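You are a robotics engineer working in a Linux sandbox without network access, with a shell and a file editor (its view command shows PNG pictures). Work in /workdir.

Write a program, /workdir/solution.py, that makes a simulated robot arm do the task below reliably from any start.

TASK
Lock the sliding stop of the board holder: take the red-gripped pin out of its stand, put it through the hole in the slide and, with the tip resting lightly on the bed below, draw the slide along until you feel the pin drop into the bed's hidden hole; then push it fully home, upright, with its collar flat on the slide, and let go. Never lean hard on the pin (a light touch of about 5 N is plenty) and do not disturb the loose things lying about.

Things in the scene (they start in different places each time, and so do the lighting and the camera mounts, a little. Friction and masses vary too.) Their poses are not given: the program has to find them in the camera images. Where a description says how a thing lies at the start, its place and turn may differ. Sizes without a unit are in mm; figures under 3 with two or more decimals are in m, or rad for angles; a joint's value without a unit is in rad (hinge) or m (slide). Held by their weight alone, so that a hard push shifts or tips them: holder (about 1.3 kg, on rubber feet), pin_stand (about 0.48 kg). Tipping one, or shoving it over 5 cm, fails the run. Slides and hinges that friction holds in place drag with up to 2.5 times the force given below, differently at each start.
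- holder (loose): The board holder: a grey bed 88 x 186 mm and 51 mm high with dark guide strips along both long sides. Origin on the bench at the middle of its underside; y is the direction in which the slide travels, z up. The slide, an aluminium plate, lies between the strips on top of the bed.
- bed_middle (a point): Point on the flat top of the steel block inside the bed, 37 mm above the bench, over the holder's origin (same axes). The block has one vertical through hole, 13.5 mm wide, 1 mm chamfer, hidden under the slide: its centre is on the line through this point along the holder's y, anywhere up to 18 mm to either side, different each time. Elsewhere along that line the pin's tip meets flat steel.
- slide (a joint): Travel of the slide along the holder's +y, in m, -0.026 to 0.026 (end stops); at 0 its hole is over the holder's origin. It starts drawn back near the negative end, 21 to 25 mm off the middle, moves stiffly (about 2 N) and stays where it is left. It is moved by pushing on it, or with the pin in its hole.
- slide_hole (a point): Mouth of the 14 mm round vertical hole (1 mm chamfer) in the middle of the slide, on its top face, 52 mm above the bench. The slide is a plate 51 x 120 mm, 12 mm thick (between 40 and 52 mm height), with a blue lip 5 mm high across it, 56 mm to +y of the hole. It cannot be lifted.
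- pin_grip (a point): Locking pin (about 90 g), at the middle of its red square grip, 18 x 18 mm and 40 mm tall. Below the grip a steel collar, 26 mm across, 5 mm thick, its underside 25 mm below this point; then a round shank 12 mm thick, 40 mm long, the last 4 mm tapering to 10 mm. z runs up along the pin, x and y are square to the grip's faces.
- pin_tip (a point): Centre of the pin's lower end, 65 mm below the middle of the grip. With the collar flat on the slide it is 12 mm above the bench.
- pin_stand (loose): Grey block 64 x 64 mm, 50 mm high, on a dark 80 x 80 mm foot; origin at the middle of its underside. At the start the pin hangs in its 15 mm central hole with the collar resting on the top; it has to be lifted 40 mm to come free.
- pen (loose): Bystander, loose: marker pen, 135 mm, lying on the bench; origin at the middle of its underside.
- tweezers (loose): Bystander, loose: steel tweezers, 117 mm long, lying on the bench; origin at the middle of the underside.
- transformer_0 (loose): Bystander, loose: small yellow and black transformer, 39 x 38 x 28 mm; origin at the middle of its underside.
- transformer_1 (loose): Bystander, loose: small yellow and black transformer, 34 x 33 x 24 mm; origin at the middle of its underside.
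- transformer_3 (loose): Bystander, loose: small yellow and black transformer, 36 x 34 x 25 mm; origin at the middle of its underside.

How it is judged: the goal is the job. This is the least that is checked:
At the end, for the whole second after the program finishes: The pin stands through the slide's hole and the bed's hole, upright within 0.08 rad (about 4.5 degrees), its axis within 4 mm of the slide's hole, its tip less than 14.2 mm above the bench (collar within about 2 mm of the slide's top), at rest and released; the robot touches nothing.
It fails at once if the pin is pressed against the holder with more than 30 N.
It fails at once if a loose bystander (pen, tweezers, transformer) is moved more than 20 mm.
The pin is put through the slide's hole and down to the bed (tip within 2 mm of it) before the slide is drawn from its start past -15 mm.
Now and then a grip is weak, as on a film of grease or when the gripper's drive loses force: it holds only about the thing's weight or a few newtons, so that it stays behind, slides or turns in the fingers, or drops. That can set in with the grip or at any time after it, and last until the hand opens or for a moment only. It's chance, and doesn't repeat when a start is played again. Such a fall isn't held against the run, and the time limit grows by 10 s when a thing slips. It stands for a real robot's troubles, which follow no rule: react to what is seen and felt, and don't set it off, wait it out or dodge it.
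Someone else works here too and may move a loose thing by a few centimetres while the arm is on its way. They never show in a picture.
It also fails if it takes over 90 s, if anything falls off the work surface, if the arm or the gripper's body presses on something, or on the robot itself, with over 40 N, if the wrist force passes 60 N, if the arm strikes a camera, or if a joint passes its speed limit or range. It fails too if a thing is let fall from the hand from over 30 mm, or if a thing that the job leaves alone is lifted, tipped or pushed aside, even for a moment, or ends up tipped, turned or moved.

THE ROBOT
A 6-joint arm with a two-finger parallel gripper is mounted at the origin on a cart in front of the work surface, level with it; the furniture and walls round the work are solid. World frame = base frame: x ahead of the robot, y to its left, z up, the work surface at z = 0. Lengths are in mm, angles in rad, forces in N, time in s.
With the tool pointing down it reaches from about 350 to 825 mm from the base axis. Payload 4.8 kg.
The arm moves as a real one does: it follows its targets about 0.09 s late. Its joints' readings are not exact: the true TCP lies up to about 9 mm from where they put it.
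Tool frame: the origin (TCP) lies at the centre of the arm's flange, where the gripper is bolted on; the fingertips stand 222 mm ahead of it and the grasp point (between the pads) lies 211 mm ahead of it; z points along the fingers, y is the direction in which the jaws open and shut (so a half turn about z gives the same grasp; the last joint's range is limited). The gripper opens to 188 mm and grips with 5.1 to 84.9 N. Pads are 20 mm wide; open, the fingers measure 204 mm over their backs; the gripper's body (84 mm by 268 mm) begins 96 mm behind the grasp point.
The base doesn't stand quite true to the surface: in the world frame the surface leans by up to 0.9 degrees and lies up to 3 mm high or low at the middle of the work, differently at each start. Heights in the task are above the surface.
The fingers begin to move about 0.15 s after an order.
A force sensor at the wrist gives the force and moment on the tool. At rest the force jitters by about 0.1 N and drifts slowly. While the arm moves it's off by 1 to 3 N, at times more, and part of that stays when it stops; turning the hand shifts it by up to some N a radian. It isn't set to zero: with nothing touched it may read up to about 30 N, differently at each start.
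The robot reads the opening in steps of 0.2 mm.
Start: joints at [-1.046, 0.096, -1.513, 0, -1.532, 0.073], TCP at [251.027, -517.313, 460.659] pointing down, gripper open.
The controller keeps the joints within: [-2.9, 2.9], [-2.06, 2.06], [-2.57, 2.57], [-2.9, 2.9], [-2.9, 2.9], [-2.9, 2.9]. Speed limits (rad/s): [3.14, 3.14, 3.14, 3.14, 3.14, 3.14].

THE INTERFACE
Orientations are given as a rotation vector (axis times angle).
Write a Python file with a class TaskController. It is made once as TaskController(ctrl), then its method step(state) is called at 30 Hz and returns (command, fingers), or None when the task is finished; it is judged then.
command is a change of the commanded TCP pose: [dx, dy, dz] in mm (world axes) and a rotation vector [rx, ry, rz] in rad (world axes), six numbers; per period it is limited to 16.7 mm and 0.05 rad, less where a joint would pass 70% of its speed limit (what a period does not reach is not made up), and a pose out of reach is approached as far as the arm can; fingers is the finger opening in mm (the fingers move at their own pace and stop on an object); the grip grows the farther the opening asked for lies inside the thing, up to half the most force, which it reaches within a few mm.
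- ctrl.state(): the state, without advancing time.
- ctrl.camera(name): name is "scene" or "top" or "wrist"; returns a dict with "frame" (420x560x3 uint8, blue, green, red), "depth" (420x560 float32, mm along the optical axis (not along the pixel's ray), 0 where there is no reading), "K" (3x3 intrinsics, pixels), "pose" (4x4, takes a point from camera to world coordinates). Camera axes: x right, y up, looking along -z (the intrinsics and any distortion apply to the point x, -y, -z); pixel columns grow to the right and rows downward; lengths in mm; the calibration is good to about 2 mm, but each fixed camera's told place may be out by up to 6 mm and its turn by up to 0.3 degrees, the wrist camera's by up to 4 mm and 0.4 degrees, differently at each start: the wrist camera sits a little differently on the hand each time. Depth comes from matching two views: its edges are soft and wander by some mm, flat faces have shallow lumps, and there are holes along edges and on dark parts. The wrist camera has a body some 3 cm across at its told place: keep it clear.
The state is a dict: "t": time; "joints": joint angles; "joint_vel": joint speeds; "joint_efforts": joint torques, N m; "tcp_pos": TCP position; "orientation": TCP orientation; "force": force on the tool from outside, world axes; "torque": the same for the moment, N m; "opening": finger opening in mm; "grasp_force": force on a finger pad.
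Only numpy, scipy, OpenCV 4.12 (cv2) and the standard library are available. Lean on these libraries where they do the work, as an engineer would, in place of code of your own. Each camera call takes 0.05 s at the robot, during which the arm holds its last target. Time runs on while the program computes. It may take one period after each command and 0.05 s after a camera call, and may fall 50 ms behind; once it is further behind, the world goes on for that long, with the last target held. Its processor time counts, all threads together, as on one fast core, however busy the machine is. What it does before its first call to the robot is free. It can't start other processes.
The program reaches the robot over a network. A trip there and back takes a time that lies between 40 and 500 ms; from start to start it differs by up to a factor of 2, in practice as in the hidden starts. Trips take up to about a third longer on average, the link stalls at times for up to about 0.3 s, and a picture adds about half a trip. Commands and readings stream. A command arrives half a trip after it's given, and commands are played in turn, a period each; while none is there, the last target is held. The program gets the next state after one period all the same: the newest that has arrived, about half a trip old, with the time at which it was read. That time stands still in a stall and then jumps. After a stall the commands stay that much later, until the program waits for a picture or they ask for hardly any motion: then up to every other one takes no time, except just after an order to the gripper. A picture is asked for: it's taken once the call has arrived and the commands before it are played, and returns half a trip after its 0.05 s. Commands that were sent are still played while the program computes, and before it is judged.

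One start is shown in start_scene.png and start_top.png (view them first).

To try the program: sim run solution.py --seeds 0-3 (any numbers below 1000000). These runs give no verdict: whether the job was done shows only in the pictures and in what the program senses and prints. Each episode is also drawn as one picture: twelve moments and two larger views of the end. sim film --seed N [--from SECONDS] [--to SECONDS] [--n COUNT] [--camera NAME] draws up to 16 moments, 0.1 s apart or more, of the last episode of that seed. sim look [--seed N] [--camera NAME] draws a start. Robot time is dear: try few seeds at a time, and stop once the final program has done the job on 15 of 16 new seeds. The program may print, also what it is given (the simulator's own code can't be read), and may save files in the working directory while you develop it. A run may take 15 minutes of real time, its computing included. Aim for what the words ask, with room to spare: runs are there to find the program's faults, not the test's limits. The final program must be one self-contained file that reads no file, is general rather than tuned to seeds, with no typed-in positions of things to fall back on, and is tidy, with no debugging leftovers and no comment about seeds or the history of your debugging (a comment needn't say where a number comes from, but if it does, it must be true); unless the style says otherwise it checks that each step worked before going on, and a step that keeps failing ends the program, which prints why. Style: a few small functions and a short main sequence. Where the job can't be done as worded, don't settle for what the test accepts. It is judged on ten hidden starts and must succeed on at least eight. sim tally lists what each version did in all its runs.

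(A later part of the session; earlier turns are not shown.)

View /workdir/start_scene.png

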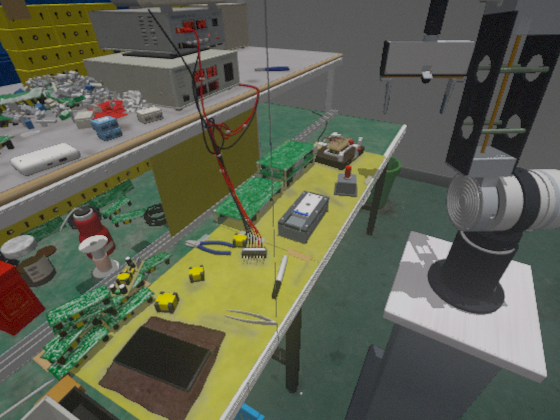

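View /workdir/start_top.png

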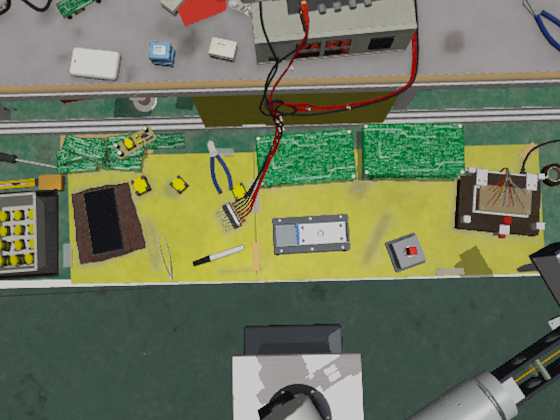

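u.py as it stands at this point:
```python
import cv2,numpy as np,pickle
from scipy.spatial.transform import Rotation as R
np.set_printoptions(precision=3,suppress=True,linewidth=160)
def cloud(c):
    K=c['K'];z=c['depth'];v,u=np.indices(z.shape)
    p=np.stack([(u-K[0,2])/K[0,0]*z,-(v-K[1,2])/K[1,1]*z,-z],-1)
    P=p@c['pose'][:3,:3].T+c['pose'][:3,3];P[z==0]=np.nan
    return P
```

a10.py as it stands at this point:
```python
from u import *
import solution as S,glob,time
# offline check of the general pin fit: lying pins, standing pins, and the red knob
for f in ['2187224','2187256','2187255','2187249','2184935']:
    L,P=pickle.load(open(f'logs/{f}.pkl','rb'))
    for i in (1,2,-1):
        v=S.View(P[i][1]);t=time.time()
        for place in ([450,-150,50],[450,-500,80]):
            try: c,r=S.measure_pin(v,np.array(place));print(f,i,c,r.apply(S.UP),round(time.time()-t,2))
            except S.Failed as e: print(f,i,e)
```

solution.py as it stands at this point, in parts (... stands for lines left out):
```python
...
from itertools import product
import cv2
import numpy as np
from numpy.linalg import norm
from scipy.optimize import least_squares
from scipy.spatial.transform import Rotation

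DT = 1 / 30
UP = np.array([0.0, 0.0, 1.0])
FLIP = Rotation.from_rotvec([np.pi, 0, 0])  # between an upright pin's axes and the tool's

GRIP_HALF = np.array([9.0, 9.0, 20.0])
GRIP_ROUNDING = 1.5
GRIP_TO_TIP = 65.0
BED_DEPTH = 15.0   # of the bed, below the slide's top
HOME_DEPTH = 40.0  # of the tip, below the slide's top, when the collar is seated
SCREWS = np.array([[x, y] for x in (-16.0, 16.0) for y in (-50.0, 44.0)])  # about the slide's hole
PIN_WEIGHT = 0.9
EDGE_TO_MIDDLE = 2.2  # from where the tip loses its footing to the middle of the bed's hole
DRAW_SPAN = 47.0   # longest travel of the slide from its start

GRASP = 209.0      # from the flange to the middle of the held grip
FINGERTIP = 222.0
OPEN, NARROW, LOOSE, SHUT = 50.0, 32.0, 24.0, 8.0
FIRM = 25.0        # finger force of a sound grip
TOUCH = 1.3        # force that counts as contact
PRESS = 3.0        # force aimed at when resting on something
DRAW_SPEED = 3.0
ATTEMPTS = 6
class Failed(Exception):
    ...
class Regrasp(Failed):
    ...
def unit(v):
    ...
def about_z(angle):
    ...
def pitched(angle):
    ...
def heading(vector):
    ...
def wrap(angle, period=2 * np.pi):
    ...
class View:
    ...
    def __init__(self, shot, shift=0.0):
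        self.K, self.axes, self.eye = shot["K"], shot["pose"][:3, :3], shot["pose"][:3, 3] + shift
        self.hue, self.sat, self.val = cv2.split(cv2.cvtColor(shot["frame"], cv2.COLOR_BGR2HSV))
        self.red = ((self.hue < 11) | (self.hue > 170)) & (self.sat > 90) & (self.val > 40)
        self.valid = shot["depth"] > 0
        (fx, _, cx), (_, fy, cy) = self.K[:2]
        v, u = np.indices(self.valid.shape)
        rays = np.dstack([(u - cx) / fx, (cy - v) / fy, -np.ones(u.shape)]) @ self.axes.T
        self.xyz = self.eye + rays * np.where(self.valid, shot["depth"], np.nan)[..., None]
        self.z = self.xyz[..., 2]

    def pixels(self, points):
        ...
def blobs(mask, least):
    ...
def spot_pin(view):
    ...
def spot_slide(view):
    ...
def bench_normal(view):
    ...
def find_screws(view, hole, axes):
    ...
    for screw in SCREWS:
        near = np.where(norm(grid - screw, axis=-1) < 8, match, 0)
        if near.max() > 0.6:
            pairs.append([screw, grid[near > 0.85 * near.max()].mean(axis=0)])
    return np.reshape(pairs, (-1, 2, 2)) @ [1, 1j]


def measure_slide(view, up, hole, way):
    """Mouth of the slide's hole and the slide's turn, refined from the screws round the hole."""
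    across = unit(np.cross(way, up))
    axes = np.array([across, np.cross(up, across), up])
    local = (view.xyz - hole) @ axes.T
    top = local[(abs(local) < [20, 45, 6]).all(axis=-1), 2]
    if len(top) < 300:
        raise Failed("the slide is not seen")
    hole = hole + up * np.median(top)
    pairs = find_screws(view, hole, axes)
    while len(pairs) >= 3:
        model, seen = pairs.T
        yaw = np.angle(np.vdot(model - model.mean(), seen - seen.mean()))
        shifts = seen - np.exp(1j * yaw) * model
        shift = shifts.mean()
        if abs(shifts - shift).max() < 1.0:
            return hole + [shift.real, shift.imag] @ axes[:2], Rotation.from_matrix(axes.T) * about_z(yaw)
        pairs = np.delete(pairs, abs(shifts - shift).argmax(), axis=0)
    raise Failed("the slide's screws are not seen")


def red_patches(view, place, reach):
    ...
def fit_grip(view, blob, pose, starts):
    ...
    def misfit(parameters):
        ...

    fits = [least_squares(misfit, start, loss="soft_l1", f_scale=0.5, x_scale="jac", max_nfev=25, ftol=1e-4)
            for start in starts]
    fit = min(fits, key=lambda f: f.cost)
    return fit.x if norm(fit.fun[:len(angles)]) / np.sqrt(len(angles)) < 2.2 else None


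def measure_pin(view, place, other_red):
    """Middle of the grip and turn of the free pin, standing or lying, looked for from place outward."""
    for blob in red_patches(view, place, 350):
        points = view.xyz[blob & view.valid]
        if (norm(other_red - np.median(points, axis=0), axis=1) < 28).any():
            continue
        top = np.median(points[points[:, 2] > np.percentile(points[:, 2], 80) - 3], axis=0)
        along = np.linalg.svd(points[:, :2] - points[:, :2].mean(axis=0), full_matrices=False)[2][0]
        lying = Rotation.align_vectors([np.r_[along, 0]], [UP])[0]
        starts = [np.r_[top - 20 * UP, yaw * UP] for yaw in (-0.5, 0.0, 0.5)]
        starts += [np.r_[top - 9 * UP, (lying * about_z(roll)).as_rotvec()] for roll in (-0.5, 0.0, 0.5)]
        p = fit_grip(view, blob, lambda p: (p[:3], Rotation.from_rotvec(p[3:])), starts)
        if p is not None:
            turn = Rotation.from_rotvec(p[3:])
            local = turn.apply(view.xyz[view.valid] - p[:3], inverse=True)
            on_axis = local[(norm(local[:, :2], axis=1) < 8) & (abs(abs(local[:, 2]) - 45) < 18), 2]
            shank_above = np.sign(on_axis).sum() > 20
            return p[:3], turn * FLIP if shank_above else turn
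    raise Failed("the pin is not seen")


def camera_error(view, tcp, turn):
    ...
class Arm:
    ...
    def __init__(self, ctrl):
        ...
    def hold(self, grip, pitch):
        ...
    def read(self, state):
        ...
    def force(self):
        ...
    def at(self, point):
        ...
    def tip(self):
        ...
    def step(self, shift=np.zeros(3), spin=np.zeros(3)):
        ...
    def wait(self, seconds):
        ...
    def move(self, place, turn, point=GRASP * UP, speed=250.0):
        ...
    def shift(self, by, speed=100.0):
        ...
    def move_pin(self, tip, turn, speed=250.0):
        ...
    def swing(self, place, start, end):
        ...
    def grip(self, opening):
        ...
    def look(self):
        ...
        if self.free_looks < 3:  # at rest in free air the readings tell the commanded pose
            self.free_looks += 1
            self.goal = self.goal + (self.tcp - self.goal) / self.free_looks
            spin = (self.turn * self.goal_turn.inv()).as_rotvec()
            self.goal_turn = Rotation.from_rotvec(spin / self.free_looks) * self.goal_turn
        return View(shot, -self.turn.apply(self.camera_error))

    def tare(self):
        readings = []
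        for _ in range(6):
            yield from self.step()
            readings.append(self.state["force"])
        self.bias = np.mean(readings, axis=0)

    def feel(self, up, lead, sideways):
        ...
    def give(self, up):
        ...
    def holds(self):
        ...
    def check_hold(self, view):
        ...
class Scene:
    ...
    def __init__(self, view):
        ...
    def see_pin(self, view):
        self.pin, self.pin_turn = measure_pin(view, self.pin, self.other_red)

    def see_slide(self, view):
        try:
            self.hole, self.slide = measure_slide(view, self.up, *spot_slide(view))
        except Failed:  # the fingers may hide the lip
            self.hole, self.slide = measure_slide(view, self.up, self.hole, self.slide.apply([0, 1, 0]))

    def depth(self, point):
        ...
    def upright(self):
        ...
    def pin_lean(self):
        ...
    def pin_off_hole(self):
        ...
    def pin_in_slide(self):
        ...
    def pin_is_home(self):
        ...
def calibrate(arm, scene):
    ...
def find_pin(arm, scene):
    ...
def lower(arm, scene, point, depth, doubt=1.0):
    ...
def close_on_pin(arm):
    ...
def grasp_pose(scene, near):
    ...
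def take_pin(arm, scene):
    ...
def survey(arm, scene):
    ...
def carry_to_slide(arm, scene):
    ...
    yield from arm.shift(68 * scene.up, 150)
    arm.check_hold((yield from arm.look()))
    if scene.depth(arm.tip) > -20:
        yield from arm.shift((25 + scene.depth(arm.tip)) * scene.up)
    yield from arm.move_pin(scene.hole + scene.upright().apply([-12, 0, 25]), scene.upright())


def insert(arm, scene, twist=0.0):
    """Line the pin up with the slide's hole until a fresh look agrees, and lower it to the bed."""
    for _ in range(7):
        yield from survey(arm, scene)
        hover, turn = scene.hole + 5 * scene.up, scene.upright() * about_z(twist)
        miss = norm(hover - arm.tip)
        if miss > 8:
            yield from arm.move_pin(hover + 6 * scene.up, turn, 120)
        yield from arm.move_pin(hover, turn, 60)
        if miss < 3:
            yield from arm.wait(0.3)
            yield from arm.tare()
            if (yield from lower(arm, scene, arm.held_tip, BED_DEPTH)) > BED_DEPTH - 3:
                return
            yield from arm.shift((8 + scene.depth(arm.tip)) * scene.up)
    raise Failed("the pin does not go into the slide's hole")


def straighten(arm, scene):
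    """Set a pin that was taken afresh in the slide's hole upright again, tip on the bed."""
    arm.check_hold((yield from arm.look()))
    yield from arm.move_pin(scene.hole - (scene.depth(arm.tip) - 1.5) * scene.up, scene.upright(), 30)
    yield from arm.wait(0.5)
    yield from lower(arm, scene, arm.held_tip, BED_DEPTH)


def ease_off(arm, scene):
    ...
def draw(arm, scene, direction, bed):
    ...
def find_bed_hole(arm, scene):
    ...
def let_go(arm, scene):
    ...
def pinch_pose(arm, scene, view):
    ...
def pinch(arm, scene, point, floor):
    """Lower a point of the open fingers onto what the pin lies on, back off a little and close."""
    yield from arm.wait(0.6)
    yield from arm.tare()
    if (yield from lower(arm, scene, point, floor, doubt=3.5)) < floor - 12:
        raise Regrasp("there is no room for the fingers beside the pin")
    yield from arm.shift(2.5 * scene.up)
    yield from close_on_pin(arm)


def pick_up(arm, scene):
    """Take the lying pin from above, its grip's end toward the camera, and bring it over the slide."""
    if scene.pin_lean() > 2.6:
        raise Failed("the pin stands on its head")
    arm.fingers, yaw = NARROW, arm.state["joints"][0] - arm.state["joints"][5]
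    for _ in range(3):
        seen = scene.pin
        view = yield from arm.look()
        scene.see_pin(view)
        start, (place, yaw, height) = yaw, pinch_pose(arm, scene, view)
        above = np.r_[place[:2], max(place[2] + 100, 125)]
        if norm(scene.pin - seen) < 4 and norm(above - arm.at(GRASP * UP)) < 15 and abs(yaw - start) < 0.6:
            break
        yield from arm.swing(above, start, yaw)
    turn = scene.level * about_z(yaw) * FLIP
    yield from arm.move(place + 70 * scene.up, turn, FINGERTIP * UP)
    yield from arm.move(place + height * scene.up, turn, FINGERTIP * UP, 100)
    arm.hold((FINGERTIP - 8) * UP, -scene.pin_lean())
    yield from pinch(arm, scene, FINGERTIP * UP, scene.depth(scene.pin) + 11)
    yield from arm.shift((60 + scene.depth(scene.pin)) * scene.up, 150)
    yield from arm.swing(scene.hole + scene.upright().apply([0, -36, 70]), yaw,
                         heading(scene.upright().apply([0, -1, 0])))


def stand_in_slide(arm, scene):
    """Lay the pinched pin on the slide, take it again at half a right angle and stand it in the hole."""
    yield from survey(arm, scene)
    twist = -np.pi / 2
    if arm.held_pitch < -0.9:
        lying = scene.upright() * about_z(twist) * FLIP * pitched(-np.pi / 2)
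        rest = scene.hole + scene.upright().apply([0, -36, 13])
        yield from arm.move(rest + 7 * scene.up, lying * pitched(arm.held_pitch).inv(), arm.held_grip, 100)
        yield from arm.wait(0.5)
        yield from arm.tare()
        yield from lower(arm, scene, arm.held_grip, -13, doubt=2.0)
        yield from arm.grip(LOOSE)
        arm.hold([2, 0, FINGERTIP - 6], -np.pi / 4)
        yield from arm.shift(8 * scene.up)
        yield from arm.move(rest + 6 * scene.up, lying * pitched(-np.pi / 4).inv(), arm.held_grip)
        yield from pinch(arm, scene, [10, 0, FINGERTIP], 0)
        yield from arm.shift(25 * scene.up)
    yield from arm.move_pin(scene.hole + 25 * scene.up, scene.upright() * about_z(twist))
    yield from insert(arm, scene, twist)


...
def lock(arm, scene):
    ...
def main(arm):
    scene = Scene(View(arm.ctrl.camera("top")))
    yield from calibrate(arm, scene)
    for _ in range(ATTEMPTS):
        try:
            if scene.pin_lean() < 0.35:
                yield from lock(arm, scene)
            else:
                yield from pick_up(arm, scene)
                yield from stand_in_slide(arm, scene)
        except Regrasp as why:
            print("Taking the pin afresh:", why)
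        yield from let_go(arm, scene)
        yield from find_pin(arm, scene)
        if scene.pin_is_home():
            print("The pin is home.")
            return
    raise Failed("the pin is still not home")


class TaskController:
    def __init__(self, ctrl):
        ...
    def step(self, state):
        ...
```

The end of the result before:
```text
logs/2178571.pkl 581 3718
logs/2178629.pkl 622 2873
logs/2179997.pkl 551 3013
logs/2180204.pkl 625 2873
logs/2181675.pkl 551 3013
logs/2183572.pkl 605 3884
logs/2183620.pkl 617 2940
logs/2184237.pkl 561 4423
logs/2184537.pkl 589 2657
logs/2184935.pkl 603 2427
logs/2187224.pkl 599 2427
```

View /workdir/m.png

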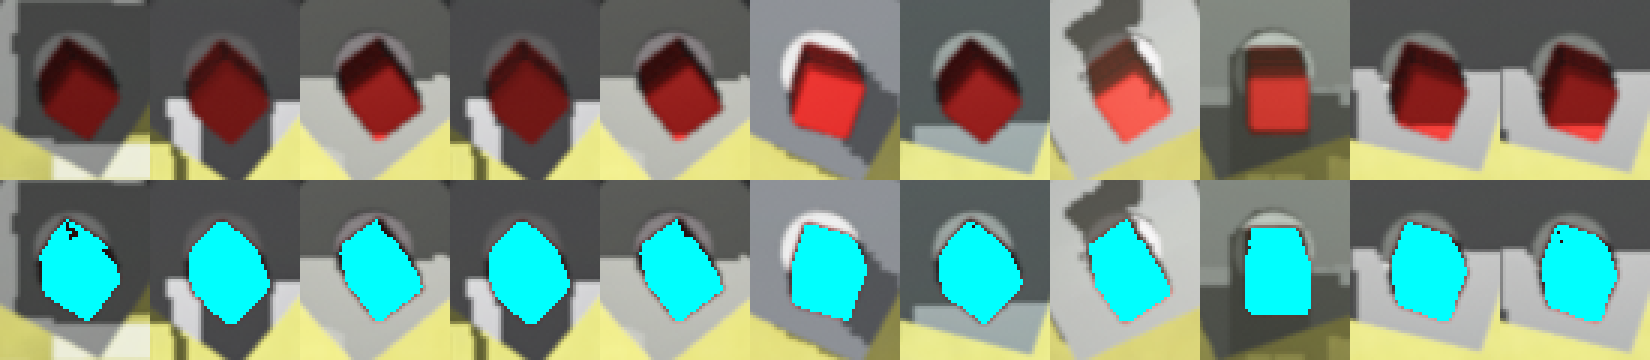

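```bash
cd /workdir; sed -i 's/(self.sat > 90) & (self.val > 40)/(self.sat > 90) \& (self.val > 30)/' solution.py
cat > gd.sh <<'E'
cd /workdir; (cat solution.py t_drop.py; echo "FRAC=$2"; cat dbg.py) > dev2.py; sim run dev2.py --seeds $1 > out.txt; grep -v -E "drawn|printed|close_on|survey ->|find_pin ->" out.txt| sed 's/peaks (.*limit)://'
E
bash gd.sh 21-22 0.12
```

```text
seed 21: ran (34.1 s, 1.32 s of it while the program computed)
   {'wrist_N': 10.32, 'joint_speed': 0.44}
      pin [ 465.19 -208.59   83.47] rel [  81.48 -191.36   26.89] axis [0.01 0.02 1.  ]
    [0.0-3.4] calibrate ->  [-4.27  3.43 -0.32]
      pin [ 465.25 -208.32   83.58] rel [  81.48 -191.09   26.99] axis [0.01 0.01 1.  ]
      pin [ 465.45 -208.01   83.47] rel [  81.6  -190.74   26.88] axis [0.01 0.01 1.  ]
    [3.4-6.8] take_pin ->  [-0.31 -0.35 -0.27]
      hold t=8.1 [ -0.13   0.   274.28] 0.3 -0.002 42.4 17.7
    TEST DROP
    [6.8-9.6] carry_to_slide ->  [ 0.49 -0.34  0.82]
    [9.6-10.3] survey FAILED the pin is not in the hand
    [9.6-10.3] insert FAILED the pin is not in the hand
    [3.4-10.3] lock FAILED the pin is not in the hand
    Taking the pin afresh: the pin is not in the hand
    [10.3-11.5] let_go ->  [0.69 0.53 0.94]
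      pin [ 409.56 -113.31   19.03] rel [   5.32 -111.54  -37.56] axis [-0.66  0.74 -0.11]
      pin [ 409.92 -113.11   19.1 ] rel [   5.62 -111.26  -37.48] axis [-0.66  0.74 -0.11]
      pin [ 410.28 -112.29   19.18] rel [   5.79 -110.39  -37.41] axis [-0.66  0.74 -0.12]
    [19.0-22.6] lower -> 50.83 [-2.75  1.55  9.82]
    [18.2-23.3] pinch ->  [-0.05  0.1  -0.51]
    [12.2-29.2] pick_up ->  [ 1.72  1.24 -1.13]
      hold t=29.9 [-64.81   0.   205.82] 1.0 -1.666 42.4 17.7
      hold t=31.2 [-64.82   0.   205.82] 0.0 -1.664 42.4 17.7
      hold t=32.6 [-64.75   0.   205.23] 0.6 -1.67 42.4 17.7
    [29.2-32.6] survey FAILED the slide's screws are not seen
    [29.2-32.6] stand_in_slide FAILED the slide's screws are not seen
    Giving up: the slide's screws are not seen
    log /workdir/logs/2193117.pkl camerr [ 0.8  -0.55  0.  ]
seed 22: ran (76.45 s, 1.72 s of it while the program computed)
   {'wrist_N': 10.39, 'joint_speed': 0.59}
      pin [459.88 -17.65  75.43] rel [ 40.98 189.05  25.5 ] axis [0.03 0.01 1.  ]
    [0.0-4.3] calibrate ->  [-0.66 -5.84 -9.19]
      pin [459.92 -17.41  75.59] rel [ 41.03 189.29  25.66] axis [ 0.01 -0.    1.  ]
      pin [459.84 -17.32  75.64] rel [ 40.96 189.38  25.7 ] axis [0.03 0.01 1.  ]
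    [4.3-7.9] take_pin ->  [ 0.16 -0.87  1.33]
      hold t=9.4 [ -1.18   0.   273.96] 1.2 -0.011 42.4 17.7
    TEST DROP
    [7.9-10.8] carry_to_slide ->  [-0.36 -0.43  1.07]
    [10.8-11.6] survey FAILED the pin is not in the hand
    [10.8-11.6] insert FAILED the pin is not in the hand
    [4.3-11.6] lock FAILED the pin is not in the hand
    Taking the pin afresh: the pin is not in the hand
    [11.6-13.0] let_go ->  [0.2  0.05 0.88]
      pin [447.11 -55.12  58.7 ] rel [ 25.23 152.72   8.77] axis [-0.03  0.53  0.85]
      pin [447.05 -55.09  58.63] rel [ 25.18 152.76   8.69] axis [-0.02  0.53  0.85]
      pin [447.35 -51.83  58.26] rel [ 25.74 155.99   8.32] axis [-0.11  0.08  0.99]
      pin [446.49 -54.31  58.56] rel [ 24.69 153.58   8.63] axis [-0.    0.54  0.84]
    [22.6-27.6] lower -> -3.69 [-0.22  0.48  8.61]
    [21.8-28.3] pinch ->  [ 0.06 -0.66 10.69]
    [13.7-32.5] pick_up ->  [-2.86 -0.75 -0.64]
      hold t=33.3 [-31.82   0.   272.27] 4.7 -0.528 41.5 17.9
      hold t=34.7 [-32.26   0.   272.3 ] 0.4 -0.515 41.5 17.9
      hold t=36.2 [-30.85   0.   273.07] 1.6 -0.504 41.5 17.9
    [37.1-42.0] lower -> 15.05 [-0.2   0.32  2.65]
    [34.0-42.0] insert ->  [-0.2   0.32  2.65]
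    [32.5-42.0] stand_in_slide ->  [-0.2   0.32  2.65]
    [42.0-45.3] let_go ->  [ 1.26 -0.81  0.61]
      pin [ 436.09 -211.85  103.76] rel [-1.05  2.54 49.04] axis [0.   0.02 1.  ]
      pin [ 436.4  -211.75  104.11] rel [-0.7   1.33 50.23] axis [0.02 0.03 1.  ]
      pin [ 436.94 -212.04  104.25] rel [-0.18  0.99 50.36] axis [0.02 0.01 1.  ]
    [46.1-49.6] take_pin ->  [-0.03  0.09  0.75]
      hold t=50.3 [ -0.55   0.   273.84] 0.6 -0.014 42.4 17.7
    [51.1-54.1] lower -> 14.65 [-0.17  0.12  1.75]
    [49.6-54.1] straighten ->  [-0.17  0.12  1.75]
    [54.1-56.2] ease_off ->  [ 0.33  0.02 -0.59]
    [56.2-58.7] draw -> 1.0 [-0.39 -2.19 -0.26]
    [58.7-59.6] lower -> 14.69 [0.02 0.85 4.47]
    [59.6-64.1] draw -> 1.0 [ 1.37 -1.83 -0.32]
    [64.1-68.1] lower -> 19.05 [ 0.17 -0.01 -0.55]
      hold t=68.8 [ -0.22   0.   273.78] 0.3 -0.011 42.4 17.7
    [54.1-68.8] find_bed_hole ->  [ 0.58 -0.01 -0.19]
    [68.8-72.7] lower -> 39.49 [-0.28  0.32  3.04]
    [46.1-72.7] lock ->  [-0.28  0.32  3.04]
    [72.7-74.0] let_go ->  [0.14 0.13 1.07]
      pin [ 435.64 -198.59   78.89] rel [-0.43 14.66 25.08] axis [-0.01 -0.    1.  ]
    The pin is home.
    log /workdir/logs/2193702.pkl camerr [-2.07 -0.06  0.  ]
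    draw Fz mean/max 1.5 4.5 Fy -1.0 2.7 touch 0.59
2 run
```

```bash
cd /workdir; cat > pics.py <<'E'
from u import *
import sys
ims=[]
for a in sys.argv[1:]:
    f,ix=a.split(':');P=pickle.load(open(f'logs/{f}.pkl','rb'))[1]
    for i in ix.split(','):
        s,c,n=P[int(i)];im=c['frame'][:350].copy();cv2.putText(im,f"{i} t={s['t']:.1f}",(5,20),0,.7,(255,0,255),2);ims.append(im)
while len(ims)%3: ims.append(ims[0]*0)
cv2.imwrite('m.png',np.vstack([np.hstack(ims[i:i+3]) for i in range(0,len(ims),3)]))
E
python3 pics.py 2193117:7,9,10,11,12 2193702:7,9,10,11,12,13,14
```

View /workdir/m.png

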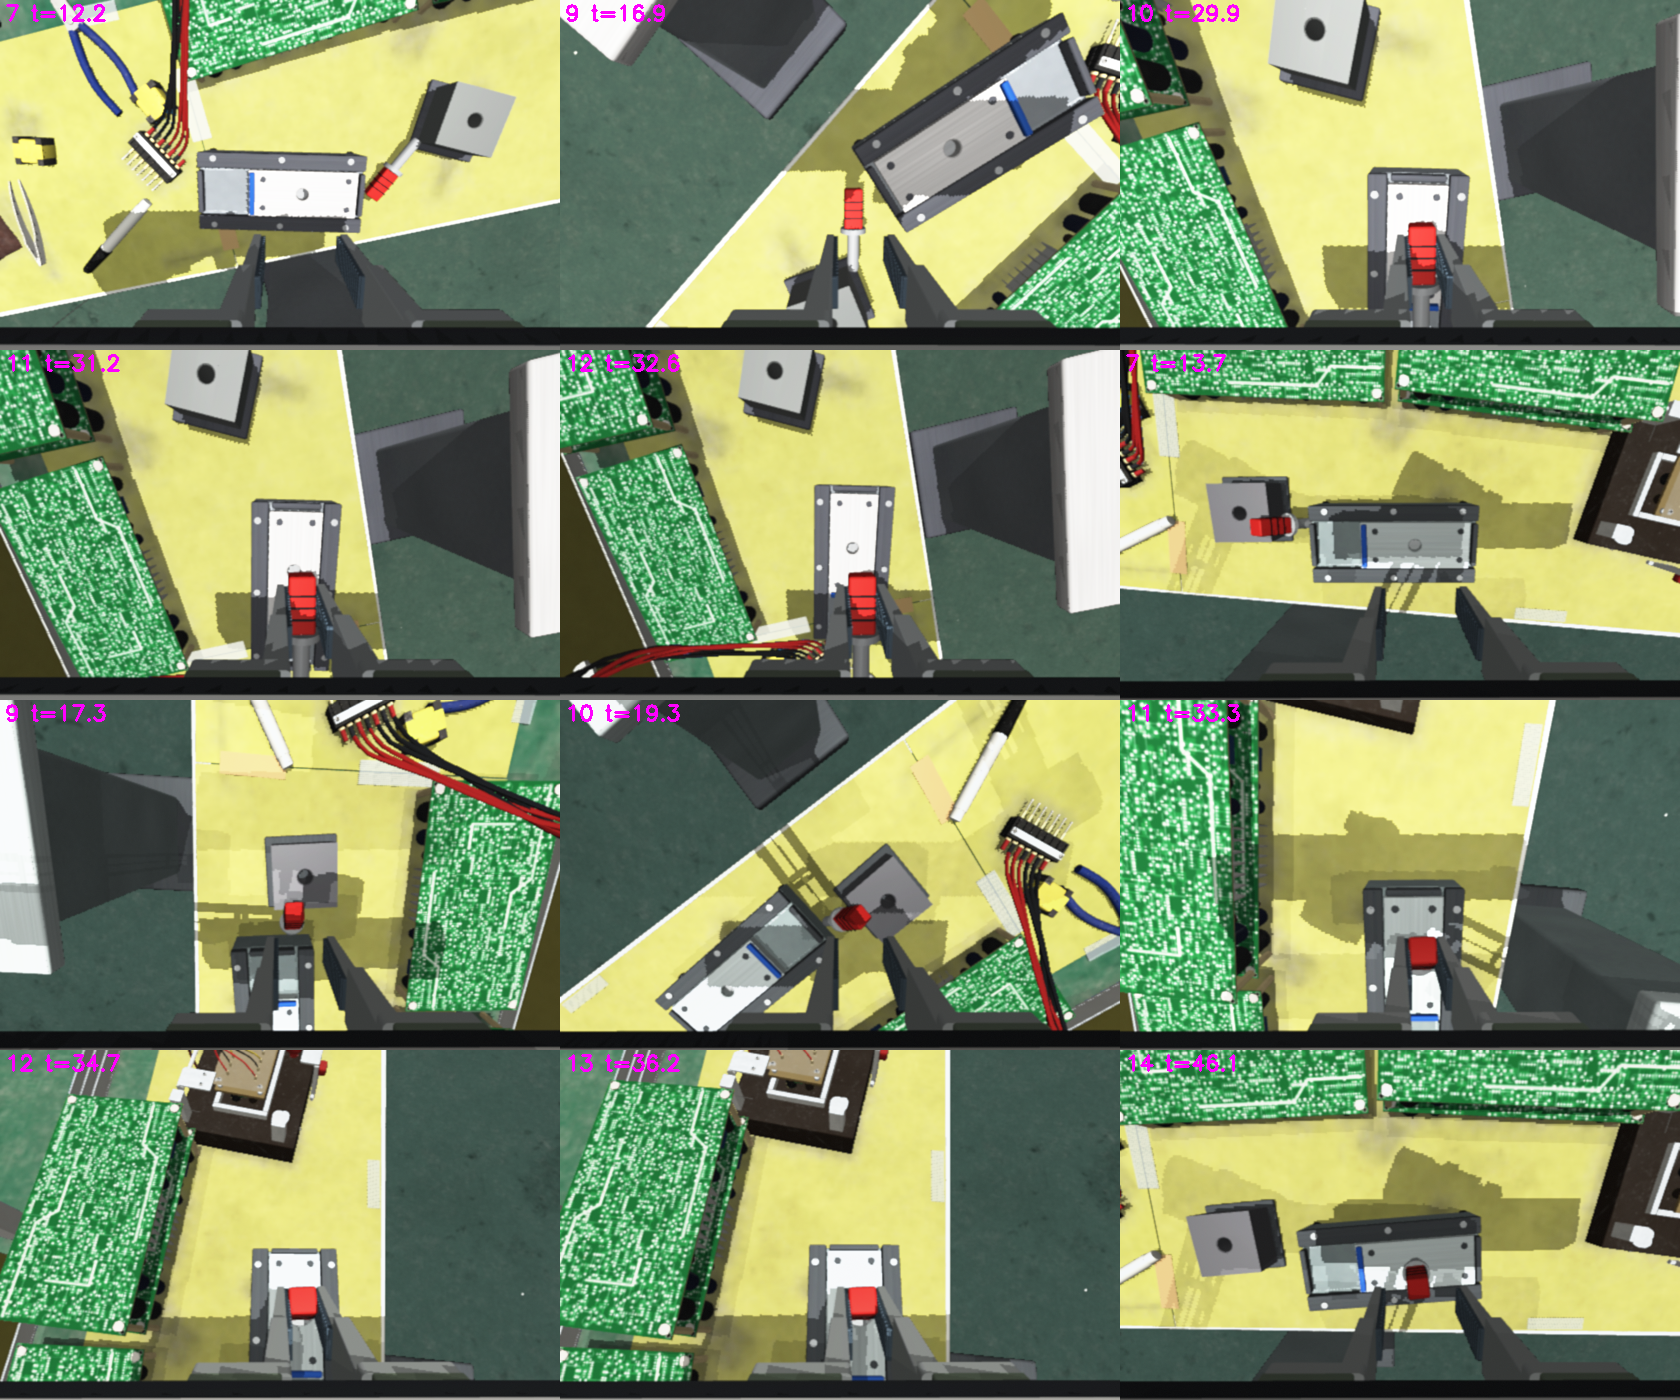

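```bash
cd /workdir; python3 - <<'E'
s=open('solution.py').read()
def rep(a,b):
    global s
    assert a in s,a
    s=s.replace(a,b)
rep("apply([0, -36, 70]), yaw","apply([0, 65, 80]), yaw")
rep("def measure_slide(view, up, hole, way):","def measure_slide(view, up, hole, way, least):")
rep("refined from the screws round the hole","refined from at least so many of its screws")
rep("while len(pairs) >= 3:","while len(pairs) >= least:")
rep("*spot_slide(view))","*spot_slide(view), 3)")
rep("self.slide.apply([0, 1, 0]))\n\n    def depth","self.slide.apply([0, 1, 0]), 2)\n\n    def depth")
rep("# the fingers may hide the lip","# the fingers may hide the lip and the screws beside it")
rep("def measure_pin(view, place, other_red):","def measure_pin(view, place, last_turn, other_red):")
rep("        p = fit_grip(view, blob, lambda p: (p[:3], Rot","        starts += [np.r_[np.median(points, axis=0) - 12 * UP, last_turn.as_rotvec()]]\n        p = fit_grip(view, blob, lambda p: (p[:3], Rot")
rep("measure_pin(view, self.pin, self.other_red)","measure_pin(view, self.pin, self.pin_turn, self.other_red)")
rep('''        yield from arm.move(rest + 7 * scene.up, lying * pitched(arm.held_pitch).inv(), arm.held_grip, 100)
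''','''        for height in (25, 7):
            yield from arm.move(rest + height * scene.up, lying * pitched(arm.held_pitch).inv(), arm.held_grip)
''')
open('solution.py','w').write(s)
E
bash gd.sh 19-21 0.12 | grep -v -E "  pin|take_pin|calibrate"
```

```text
seed 19: ran (45.63 s, 1.32 s of it while the program computed)
   {'wrist_N': 8.29, 'joint_speed': 0.47}
      hold t=9.3 [  0.61   0.   273.45] 0.8 0.013 42.4 17.7
    TEST DROP
    [8.0-11.3] carry_to_slide ->  [0.31 0.29 0.66]
    [11.3-12.2] survey FAILED the pin is not in the hand
    [11.3-12.2] insert FAILED the pin is not in the hand
    [4.3-12.2] lock FAILED the pin is not in the hand
    Taking the pin afresh: the pin is not in the hand
    [12.2-13.4] let_go ->  [-0.01 -0.28  1.27]
    [19.8-22.9] lower -> 41.29 [0.36 0.44 9.18]
    [18.9-23.6] pinch ->  [-0.13 -0.75  5.38]
    [14.2-25.6] pick_up ->  [ 0.27 -0.22 -1.26]
      hold t=26.3 [-65.16   0.   205.91] 2.0 -1.673 42.3 17.7
    [28.2-30.0] lower -> -13.18 [0.11 0.05 2.67]
    [32.6-35.0] lower -> 0.08 [-0.48 -0.58  5.91]
    [31.8-35.6] pinch ->  [-0.76  0.88  5.41]
      hold t=38.7 [-46.28   0.   256.3 ] 6.1 -0.862 41.8 17.7
      hold t=39.9 [-46.63   0.   256.42] 0.4 -0.866 41.8 17.7
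      hold t=41.7 [-46.48   0.   256.4 ] 0.2 -0.868 41.8 17.7
      hold t=42.9 [-46.53   0.   256.85] 0.5 -0.861 41.8 17.7
      hold t=44.1 [-47.71   0.   255.18] 2.0 -0.891 41.8 17.7
    [40.9-44.1] survey FAILED the slide's screws are not seen
    [38.0-44.1] insert FAILED the slide's screws are not seen
    [25.6-44.1] stand_in_slide FAILED the slide's screws are not seen
    Giving up: the slide's screws are not seen
    log /workdir/logs/2194999.pkl camerr [-1.71 -2.76  0.  ]
seed 20: ran (49.33 s, 1.28 s of it while the program computed)
   {'wrist_N': 7.47, 'joint_speed': 0.43}; upsets: ['holder was moved 26 mm at 1.5 s']
      hold t=9.0 [ -0.93   0.   274.05] 0.9 -0.019 42.4 17.7
    TEST DROP
    [7.6-10.8] carry_to_slide ->  [0.32 0.67 0.78]
    [10.8-11.4] survey FAILED the pin is not in the hand
    [10.8-11.4] insert FAILED the pin is not in the hand
    [4.2-11.4] lock FAILED the pin is not in the hand
    Taking the pin afresh: the pin is not in the hand
    [11.4-12.8] let_go ->  [0.38 0.08 0.27]
    [18.7-22.5] lower -> 50.28 [-0.25  0.62  6.59]
    [17.9-23.2] pinch ->  [1.05 1.59 6.66]
    [13.5-25.3] pick_up ->  [ 2.68  0.9  -2.5 ]
      hold t=26.0 [-64.56   0.   203.71] 4.5 -1.664 41.4 17.9
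      hold t=27.5 [-64.36   0.   203.6 ] 0.2 -1.672 41.4 17.9
    [29.4-31.4] lower -> -13.33 [-0.73 -0.03  3.92]
    [34.0-37.2] lower -> 2.2 [-0.86 -0.07  5.73]
    [33.2-37.9] pinch ->  [-0.46  0.76  4.94]
      hold t=40.9 [-47.88   0.   251.41] 11.3 -0.892 41.6 17.9
      hold t=42.2 [-47.22   0.   252.83] 1.6 -0.884 41.6 17.9
      hold t=43.4 [-47.2    0.   252.71] 0.1 -0.888 41.6 17.9
      hold t=45.5 [-47.2    0.   252.65] 0.1 -0.887 41.6 17.9
      hold t=46.6 [-46.63   0.   253.5 ] 1.0 -0.871 41.6 17.9
      hold t=47.9 [-47.12   0.   252.8 ] 0.8 -0.884 41.6 17.9
    [44.8-47.9] survey FAILED the slide's screws are not seen
    [40.2-47.9] insert FAILED the slide's screws are not seen
    [25.3-47.9] stand_in_slide FAILED the slide's screws are not seen
    Giving up: the slide's screws are not seen
    log /workdir/logs/2195096.pkl camerr [-0.26 -0.4   0.  ]
seed 21: ran (50.14 s, 1.26 s of it while the program computed)
   {'wrist_N': 9.65, 'joint_speed': 0.47}
      hold t=7.8 [  0.32   0.   274.16] 0.4 0.004 42.4 17.7
    TEST DROP
    [6.5-9.4] carry_to_slide ->  [ 0.38 -0.3   0.68]
    [9.4-10.1] survey FAILED the pin is not in the hand
    [9.4-10.1] insert FAILED the pin is not in the hand
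    [3.2-10.1] lock FAILED the pin is not in the hand
    Taking the pin afresh: the pin is not in the hand
    [10.1-11.4] let_go ->  [ 0.79 -0.14  1.08]
    [19.1-22.8] lower -> 50.81 [-0.11  0.47  7.38]
    [18.3-23.4] pinch ->  [-0.37 -4.84 13.01]
    [12.1-29.7] pick_up ->  [ 1.71  0.6  -1.88]
      hold t=30.4 [-63.93   0.   203.19] 3.4 -1.681 42.2 17.7
    [32.3-34.3] lower -> -13.09 [-0.42 -0.05  3.12]
    [36.9-39.9] lower -> 2.91 [-1.18 -0.75  5.96]
    [36.1-40.5] pinch ->  [-0.31  0.29  2.74]
      hold t=43.5 [-46.94   0.   252.18] 10.2 -0.89 42.2 17.7
      hold t=44.7 [-46.77   0.   252.57] 0.4 -0.891 42.2 17.7
      hold t=46.3 [-46.67   0.   252.92] 0.4 -0.886 42.2 17.7
      hold t=47.5 [-46.99   0.   252.32] 0.7 -0.896 42.2 17.7
      hold t=48.7 [-46.46   0.   253.09] 0.9 -0.88 42.2 17.7
    [45.7-48.7] survey FAILED the slide's screws are not seen
    [42.9-48.7] insert FAILED the slide's screws are not seen
    [29.7-48.7] stand_in_slide FAILED the slide's screws are not seen
    Giving up: the slide's screws are not seen
    log /workdir/logs/2195074.pkl camerr [ 0.88 -0.68  0.  ]
3 run
```

```bash
cd /workdir; python3 pics.py 2194999:-6,-5,-4,-3,-2,-1 2195074:-6,-5,-4,-3,-2,-1; sim film --seed 21 --from 17 --to 47 --n 16 --camera scene
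```

View /workdir/m.png

```text
picture: /workdir/pics/part_2_21.png
```

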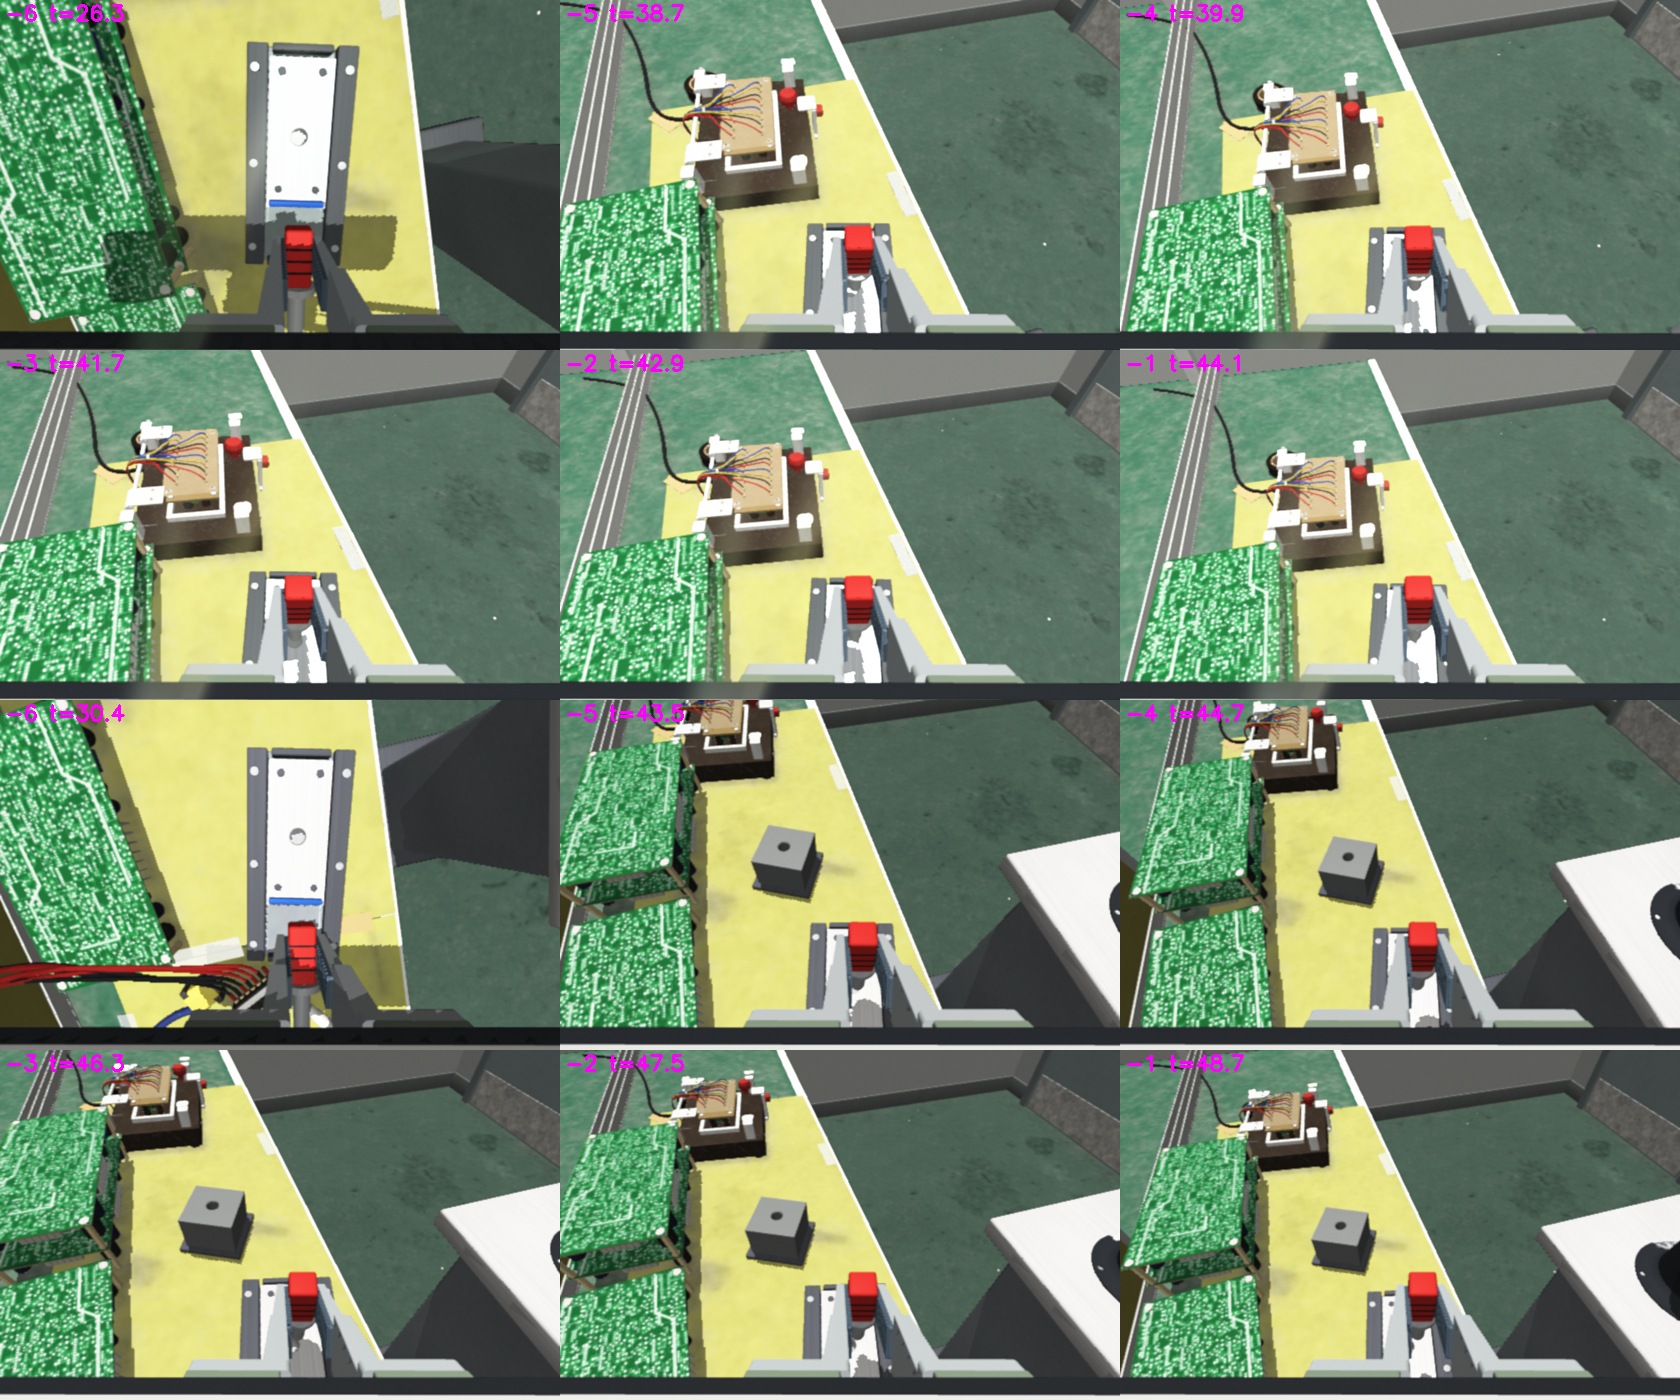

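```bash
cd /workdir; python3 - <<'E'
s=open('solution.py').read()
def rep(a,b):
    global s
    assert a in s,a
    s=s.replace(a,b)
def sub(a,b,new):
    global s
    i=s.index(a);j=s.index(b,i);s=s[:i]+new+s[j:]
sub("def insert(","def straighten",'''def hover(arm, scene, turn):
    """Bring the tip to just over the slide's hole; return how far it was from there."""
    place = scene.hole + 5 * scene.up
    miss = norm(place - arm.tip)
    if miss > 8:
        yield from arm.move_pin(place + 8 * scene.up, turn, 150)
    yield from arm.move_pin(place, turn, 60)
    return miss


def enter(arm, scene):
    """Lower the hovering pin to the bed (True), or lift it off again if it is stopped short."""
    yield from arm.tare(0.5)
    if (yield from lower(arm, scene, arm.held_tip, BED_DEPTH)) > BED_DEPTH - 3:
        return True
    yield from arm.shift((10 + scene.depth(arm.tip)) * scene.up)
    return False


def insert(arm, scene):
    """Line the pin up with the slide's hole until a fresh look agrees, and put it through."""
    for _ in range(7):
        yield from survey(arm, scene)
        miss = yield from hover(arm, scene, scene.upright())
        if miss < 3 and (yield from enter(arm, scene)):
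            return
    raise Failed("the pin does not go into the slide's hole")


''')
rep('''    def tare(self):
        readings = []
''','''    def tare(self, settle=0.0):
        yield from self.wait(settle)
        readings = []
''')
rep('''    yield from arm.wait(0.6)
    yield from arm.tare()
''','''    yield from arm.tare(0.6)
''')
rep("arm.shift(2.5 * scene.up)","arm.shift(3.5 * scene.up)")
sub("def stand_in_slide","# ------",'''def retake_slanted(arm, scene):
    """Lay the pinched pin on the slide, swing the loosened fingers round it and close them again."""
    yield from survey(arm, scene)
    lying = scene.upright() * SIDEWAYS * FLIP * pitched(-np.pi / 2)
    rest = scene.hole + scene.upright().apply([0, -36, COLLAR_RADIUS])
    for height in (25, 7):
        yield from arm.move(rest + height * scene.up, lying * pitched(arm.held_pitch).inv(), arm.held_grip)
    yield from arm.tare(0.5)
    yield from lower(arm, scene, arm.held_grip, -COLLAR_RADIUS, doubt=2.0)
    yield from arm.grip(LOOSE)
    arm.hold([2, 0, FINGERTIP - 6], -np.pi / 4)
    yield from arm.shift(8 * scene.up)
    yield from arm.move(rest + 6 * scene.up, lying * pitched(arm.held_pitch).inv(), arm.held_grip)
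    yield from pinch(arm, scene, [10, 0, FINGERTIP], 0)
    yield from arm.shift(25 * scene.up)


def stand_in_slide(arm, scene):
    """Stand the fallen pin in the slide's hole with a leaning hand, which sees it only from one side."""
    yield from pick_up(arm, scene)
    if arm.held_pitch < -0.9:
        yield from retake_slanted(arm, scene)
    for _ in range(3):
        yield from arm.move_pin(scene.hole + scene.upright().apply([0, 105, 25]), scene.upright() * SIDEWAYS)
        yield from survey(arm, scene)
        yield from hover(arm, scene, scene.upright() * SIDEWAYS)
        if (yield from enter(arm, scene)):
            return
    raise Failed("the pin cannot be stood in the slide's hole")


''')
rep("                yield from pick_up(arm, scene)\n                yield from stand","                yield from stand")
rep("\nGRIP_HALF =","SIDEWAYS = Rotation.from_rotvec([0, 0, -np.pi / 2])  # the side to which the arm can lean the hand\n\nGRIP_HALF =")
rep("GRIP_TO_TIP = 65.0\n","GRIP_TO_TIP = 65.0\nCOLLAR_RADIUS = 13.0\n")
open('solution.py','w').write(s)
E
sed -i 's/close_on|/close_on|hover|/' gd.sh; bash gd.sh 19-21 0.12 | grep -v -E "take_pin|calibrate|FAILED the pin is not in"
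```

```text
seed 19: ran (78.68 s, 1.46 s of it while the program computed)
   {'wrist_N': 8.82, 'joint_speed': 0.59}
      pin [502.85   5.89  77.55] rel [-25.27 275.26  34.62] axis [-0.03 -0.    1.  ]
      pin [502.72   5.91  77.72] rel [-25.41 275.25  34.79] axis [-0.02  0.    1.  ]
      pin [502.65   6.13  77.92] rel [-25.53 275.44  34.99] axis [-0.02 -0.    1.  ]
      hold t=9.2 [ -0.14   0.   273.54] 0.5 0.002 42.4 17.7
    TEST DROP
    [7.9-11.2] carry_to_slide ->  [ 0.01 -0.1   0.86]
    Taking the pin afresh: the pin is not in the hand
    [11.9-13.3] let_go ->  [-0.45  0.32  0.21]
      pin [ 460.4  -131.34   11.72] rel [-32.54 131.8  -31.21] axis [-0.53 -0.84 -0.09]
      pin [ 460.09 -131.61   11.87] rel [-32.77 131.46 -31.06] axis [-0.55 -0.83 -0.09]
      pin [ 459.24 -132.19   11.83] rel [-33.45 130.69 -31.1 ] axis [-0.51 -0.86 -0.1 ]
    [20.3-23.4] lower -> 41.33 [-0.82  1.03 10.14]
    [19.6-24.1] pinch ->  [ 0.33  0.4  -0.9 ]
    [14.1-26.1] pick_up ->  [-0.52  0.65 -1.76]
      hold t=26.8 [-63.89   0.   222.28] 13.5 -1.495 42.4 17.7
    [28.6-30.4] lower -> -12.89 [-0.08  0.25  2.56]
    [32.8-35.2] lower -> 0.08 [-0.54 -0.66  6.01]
    [32.0-35.9] pinch ->  [ 0.53 -0.18 -0.84]
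    [26.1-36.3] retake_slanted ->  [ 0.06  0.22 -1.81]
      hold t=38.9 [-46.68   0.   258.05] 4.8 -0.861 42.4 17.7
    [41.2-44.3] lower -> 14.25 [-0.29  0.32  2.64]
    [40.4-44.3] enter -> 1.0 [-0.29  0.32  2.64]
    [14.1-44.3] stand_in_slide ->  [-0.29  0.32  2.64]
    [44.3-48.2] let_go ->  [-1.15  0.24  1.48]
      pin [ 452.23 -279.04  102.58] rel [-0.13 -0.04 49.92] axis [-0.02 -0.01  1.  ]
      pin [ 452.26 -279.41  102.57] rel [-0.2  -0.93 50.23] axis [-0.01  0.    1.  ]
      pin [ 452.49 -279.19  102.95] rel [-0.03 -0.65 50.6 ] axis [-0.02 -0.01  1.  ]
      hold t=53.1 [  0.81   0.   273.5 ] 0.9 0.01 42.4 17.7
    [53.9-56.2] lower -> 14.55 [ 0.33 -0.07  3.99]
    [52.4-56.2] straighten ->  [ 0.33 -0.07  3.99]
    [56.2-57.9] ease_off ->  [ 0.21 -0.16  0.09]
    [57.9-68.0] draw -> 1.0 [-0.34 -3.09  0.06]
    [68.0-70.8] lower -> 19.06 [0.01 0.09 0.02]
      hold t=71.5 [ -0.05   0.   273.57] 0.9 -0.0 42.4 17.7
    [56.2-71.5] find_bed_hole ->  [0.11 0.18 0.05]
    [71.5-75.1] lower -> 39.64 [-0.31  0.13  1.58]
    [48.9-75.1] lock ->  [-0.31  0.13  1.58]
    [75.1-76.3] let_go ->  [-0.12 -0.18  1.49]
      pin [ 461.04 -250.15   78.05] rel [-0.19 29.29 25.31] axis [-0.01  0.    1.  ]
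    The pin is home.
    log /workdir/logs/2196610.pkl camerr [-1.7  -2.67  0.  ]
    draw Fz mean/max 3.1 4.8 Fy -3.1 4.1 touch 0.82
seed 20: ran (74.78 s, 1.81 s of it while the program computed)
   {'wrist_N': 7.61, 'joint_speed': 0.61}; upsets: ['holder was moved 26 mm at 1.5 s']
      pin [486.   -18.55  81.6 ] rel [ -4.05 248.6   23.67] axis [ 0.   -0.01  1.  ]
      pin [486.19 -18.58  81.53] rel [ -3.85 248.57  23.6 ] axis [ 0.01 -0.    1.  ]
      pin [486.47 -18.61  81.31] rel [ -3.57 248.55  23.38] axis [-0.01  0.01  1.  ]
      hold t=9.0 [ -0.58   0.   274.21] 0.6 -0.013 42.4 17.7
    TEST DROP
    [7.7-10.9] carry_to_slide ->  [-0.08  0.42  0.73]
    Taking the pin afresh: the pin is not in the hand
    [11.6-12.9] let_go ->  [0.03 0.37 1.26]
      pin [ 544.76 -123.31   18.9 ] rel [ 54.88 143.93 -39.02] axis [ 0.72 -0.69 -0.08]
      pin [ 544.79 -123.29   18.84] rel [ 54.91 143.95 -39.09] axis [ 0.72 -0.69 -0.07]
      pin [ 545.34 -122.86   19.  ] rel [ 55.45 144.38 -38.93] axis [ 0.71 -0.7  -0.09]
    [18.8-22.6] lower -> 50.27 [-0.2  0.9  7.1]
    [18.0-23.4] pinch ->  [0.78 0.2  6.32]
    [13.6-25.4] pick_up ->  [ 1.6   0.45 -1.47]
      hold t=26.1 [-63.32   0.   203.26] 4.4 -1.667 42.4 17.7
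      hold t=27.4 [-63.16   0.   203.88] 0.6 -1.665 42.4 17.7
    [29.4-31.3] lower -> -13.45 [-0.61  0.28  2.84]
    [33.9-37.1] lower -> 2.24 [-0.78 -0.24  5.52]
    [33.1-37.8] pinch ->  [-1.71  0.26  3.54]
    [25.4-38.2] retake_slanted ->  [ 0.1   1.39 -1.73]
      hold t=40.8 [-47.49   0.   252.83] 9.8 -0.878 41.9 17.7
    [43.0-46.4] lower -> 14.17 [-0.25 -0.09  2.62]
    [42.2-46.4] enter -> 1.0 [-0.25 -0.09  2.62]
    [13.6-46.4] stand_in_slide ->  [-0.25 -0.09  2.62]
    [46.4-50.2] let_go ->  [-5.58 -3.03  4.97]
      pin [ 468.8  -249.04  110.91] rel [-3.26 -3.76 51.43] axis [-0.01 -0.    1.  ]
      pin [ 469.05 -248.95  111.02] rel [-0.94 -0.77 50.03] axis [-0.01  0.    1.  ]
      pin [ 469.54 -249.11  110.95] rel [-0.46 -0.93 49.95] axis [-0.    0.02  1.  ]
      hold t=54.9 [  0.86   0.   273.88] 0.9 0.003 42.4 17.7
    [55.7-58.2] lower -> 14.92 [ 0.26 -0.14  3.11]
    [54.2-58.2] straighten ->  [ 0.26 -0.14  3.11]
    [58.2-59.7] ease_off ->  [ 0.5  -0.2  -0.44]
    [59.7-62.8] draw -> 1.0 [ 0.69 -2.17 -0.16]
    [62.8-66.5] lower -> 19.14 [ 0.13 -0.02 -0.63]
      hold t=67.2 [  0.69   0.   273.89] 0.2 0.001 42.4 17.7
    [58.2-67.2] find_bed_hole ->  [ 0.12 -0.19 -0.52]
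    [67.2-71.1] lower -> 39.96 [-0.45  0.1   3.76]
    [50.9-71.1] lock ->  [-0.45  0.1   3.76]
    [71.1-72.3] let_go ->  [ 0.31 -0.26  0.89]
      pin [ 469.92 -239.81   85.87] rel [-0.35  8.56 24.94] axis [-0.02  0.    1.  ]
    The pin is home.
    log /workdir/logs/2196575.pkl camerr [-0.3  -0.55  0.  ]
    draw Fz mean/max 0.6 2.4 Fy -1.7 3.0 touch 0.33
seed 21: ran (81.12 s, 1.44 s of it while the program computed)
   {'wrist_N': 8.04, 'joint_speed': 0.51}
      pin [ 464.95 -208.44   83.41] rel [  81.21 -191.27   26.82] axis [0.   0.02 1.  ]
      pin [ 465.1  -208.25   83.6 ] rel [  81.31 -191.06   27.02] axis [0.02 0.   1.  ]
      pin [ 465.4  -207.94   83.6 ] rel [  81.54 -190.68   27.01] axis [0.01 0.01 1.  ]
      hold t=8.0 [  0.25   0.   274.33] 0.4 -0.001 42.4 17.7
    TEST DROP
    [6.7-9.6] carry_to_slide ->  [ 0.4  -0.09  0.91]
    Taking the pin afresh: the pin is not in the hand
    [10.2-11.5] let_go ->  [-0.13  0.84  0.61]
      pin [ 409.05 -113.68   19.11] rel [   4.91 -112.01  -37.48] axis [-0.87  0.48 -0.09]
      pin [ 409.04 -113.48   19.32] rel [   4.85 -111.83  -37.26] axis [-0.87  0.47 -0.11]
      pin [ 410.25 -112.92   19.23] rel [   5.9  -111.    -37.36] axis [-0.87  0.48 -0.11]
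    [19.3-23.1] lower -> 50.83 [-1.98  0.49  7.64]
    [18.5-23.8] pinch ->  [-0.07 -0.03 -0.76]
    [12.2-30.0] pick_up ->  [ 1.18  0.78 -1.11]
      hold t=30.7 [-65.53   0.   205.2 ] 1.8 -1.676 41.7 17.9
    [32.6-34.6] lower -> -13.01 [-0.51  0.06  2.91]
    [37.2-40.2] lower -> 2.93 [-1.8  -1.8   5.89]
    [36.4-40.8] pinch ->  [ 0.02 -0.23 -0.98]
    [30.0-41.3] retake_slanted ->  [ 0.35 -0.37 -1.35]
      hold t=43.9 [-45.3    0.   254.64] 7.4 -0.878 42.1 17.7
    [46.1-50.5] lower -> 14.94 [ 0.88 -0.23  1.6 ]
    [45.4-50.5] enter -> 1.0 [ 0.88 -0.23  1.6 ]
    [12.2-50.5] stand_in_slide ->  [ 0.88 -0.23  1.6 ]
    [50.5-54.4] let_go ->  [-0.54  2.51  0.26]
      pin [425.96 -13.61 109.46] rel [-0.59 -3.22 50.76] axis [0.01 0.02 1.  ]
      pin [425.94 -13.38 109.83] rel [-1.78 -0.52 49.98] axis [0.03 0.01 1.  ]
      pin [426.27 -13.26 109.65] rel [-1.49 -0.31 49.81] axis [0.02 0.   1.  ]
      hold t=58.9 [ -0.72   0.   274.28] 0.8 -0.015 42.4 17.7
    [59.7-79.7] lower FAILED the hand does not come to rest
    [58.2-79.7] straighten FAILED the hand does not come to rest
    [55.0-79.7] lock FAILED the hand does not come to rest
    Giving up: the hand does not come to rest
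    log /workdir/logs/2196644.pkl camerr [ 0.88 -0.45  0.  ]
3 run
```

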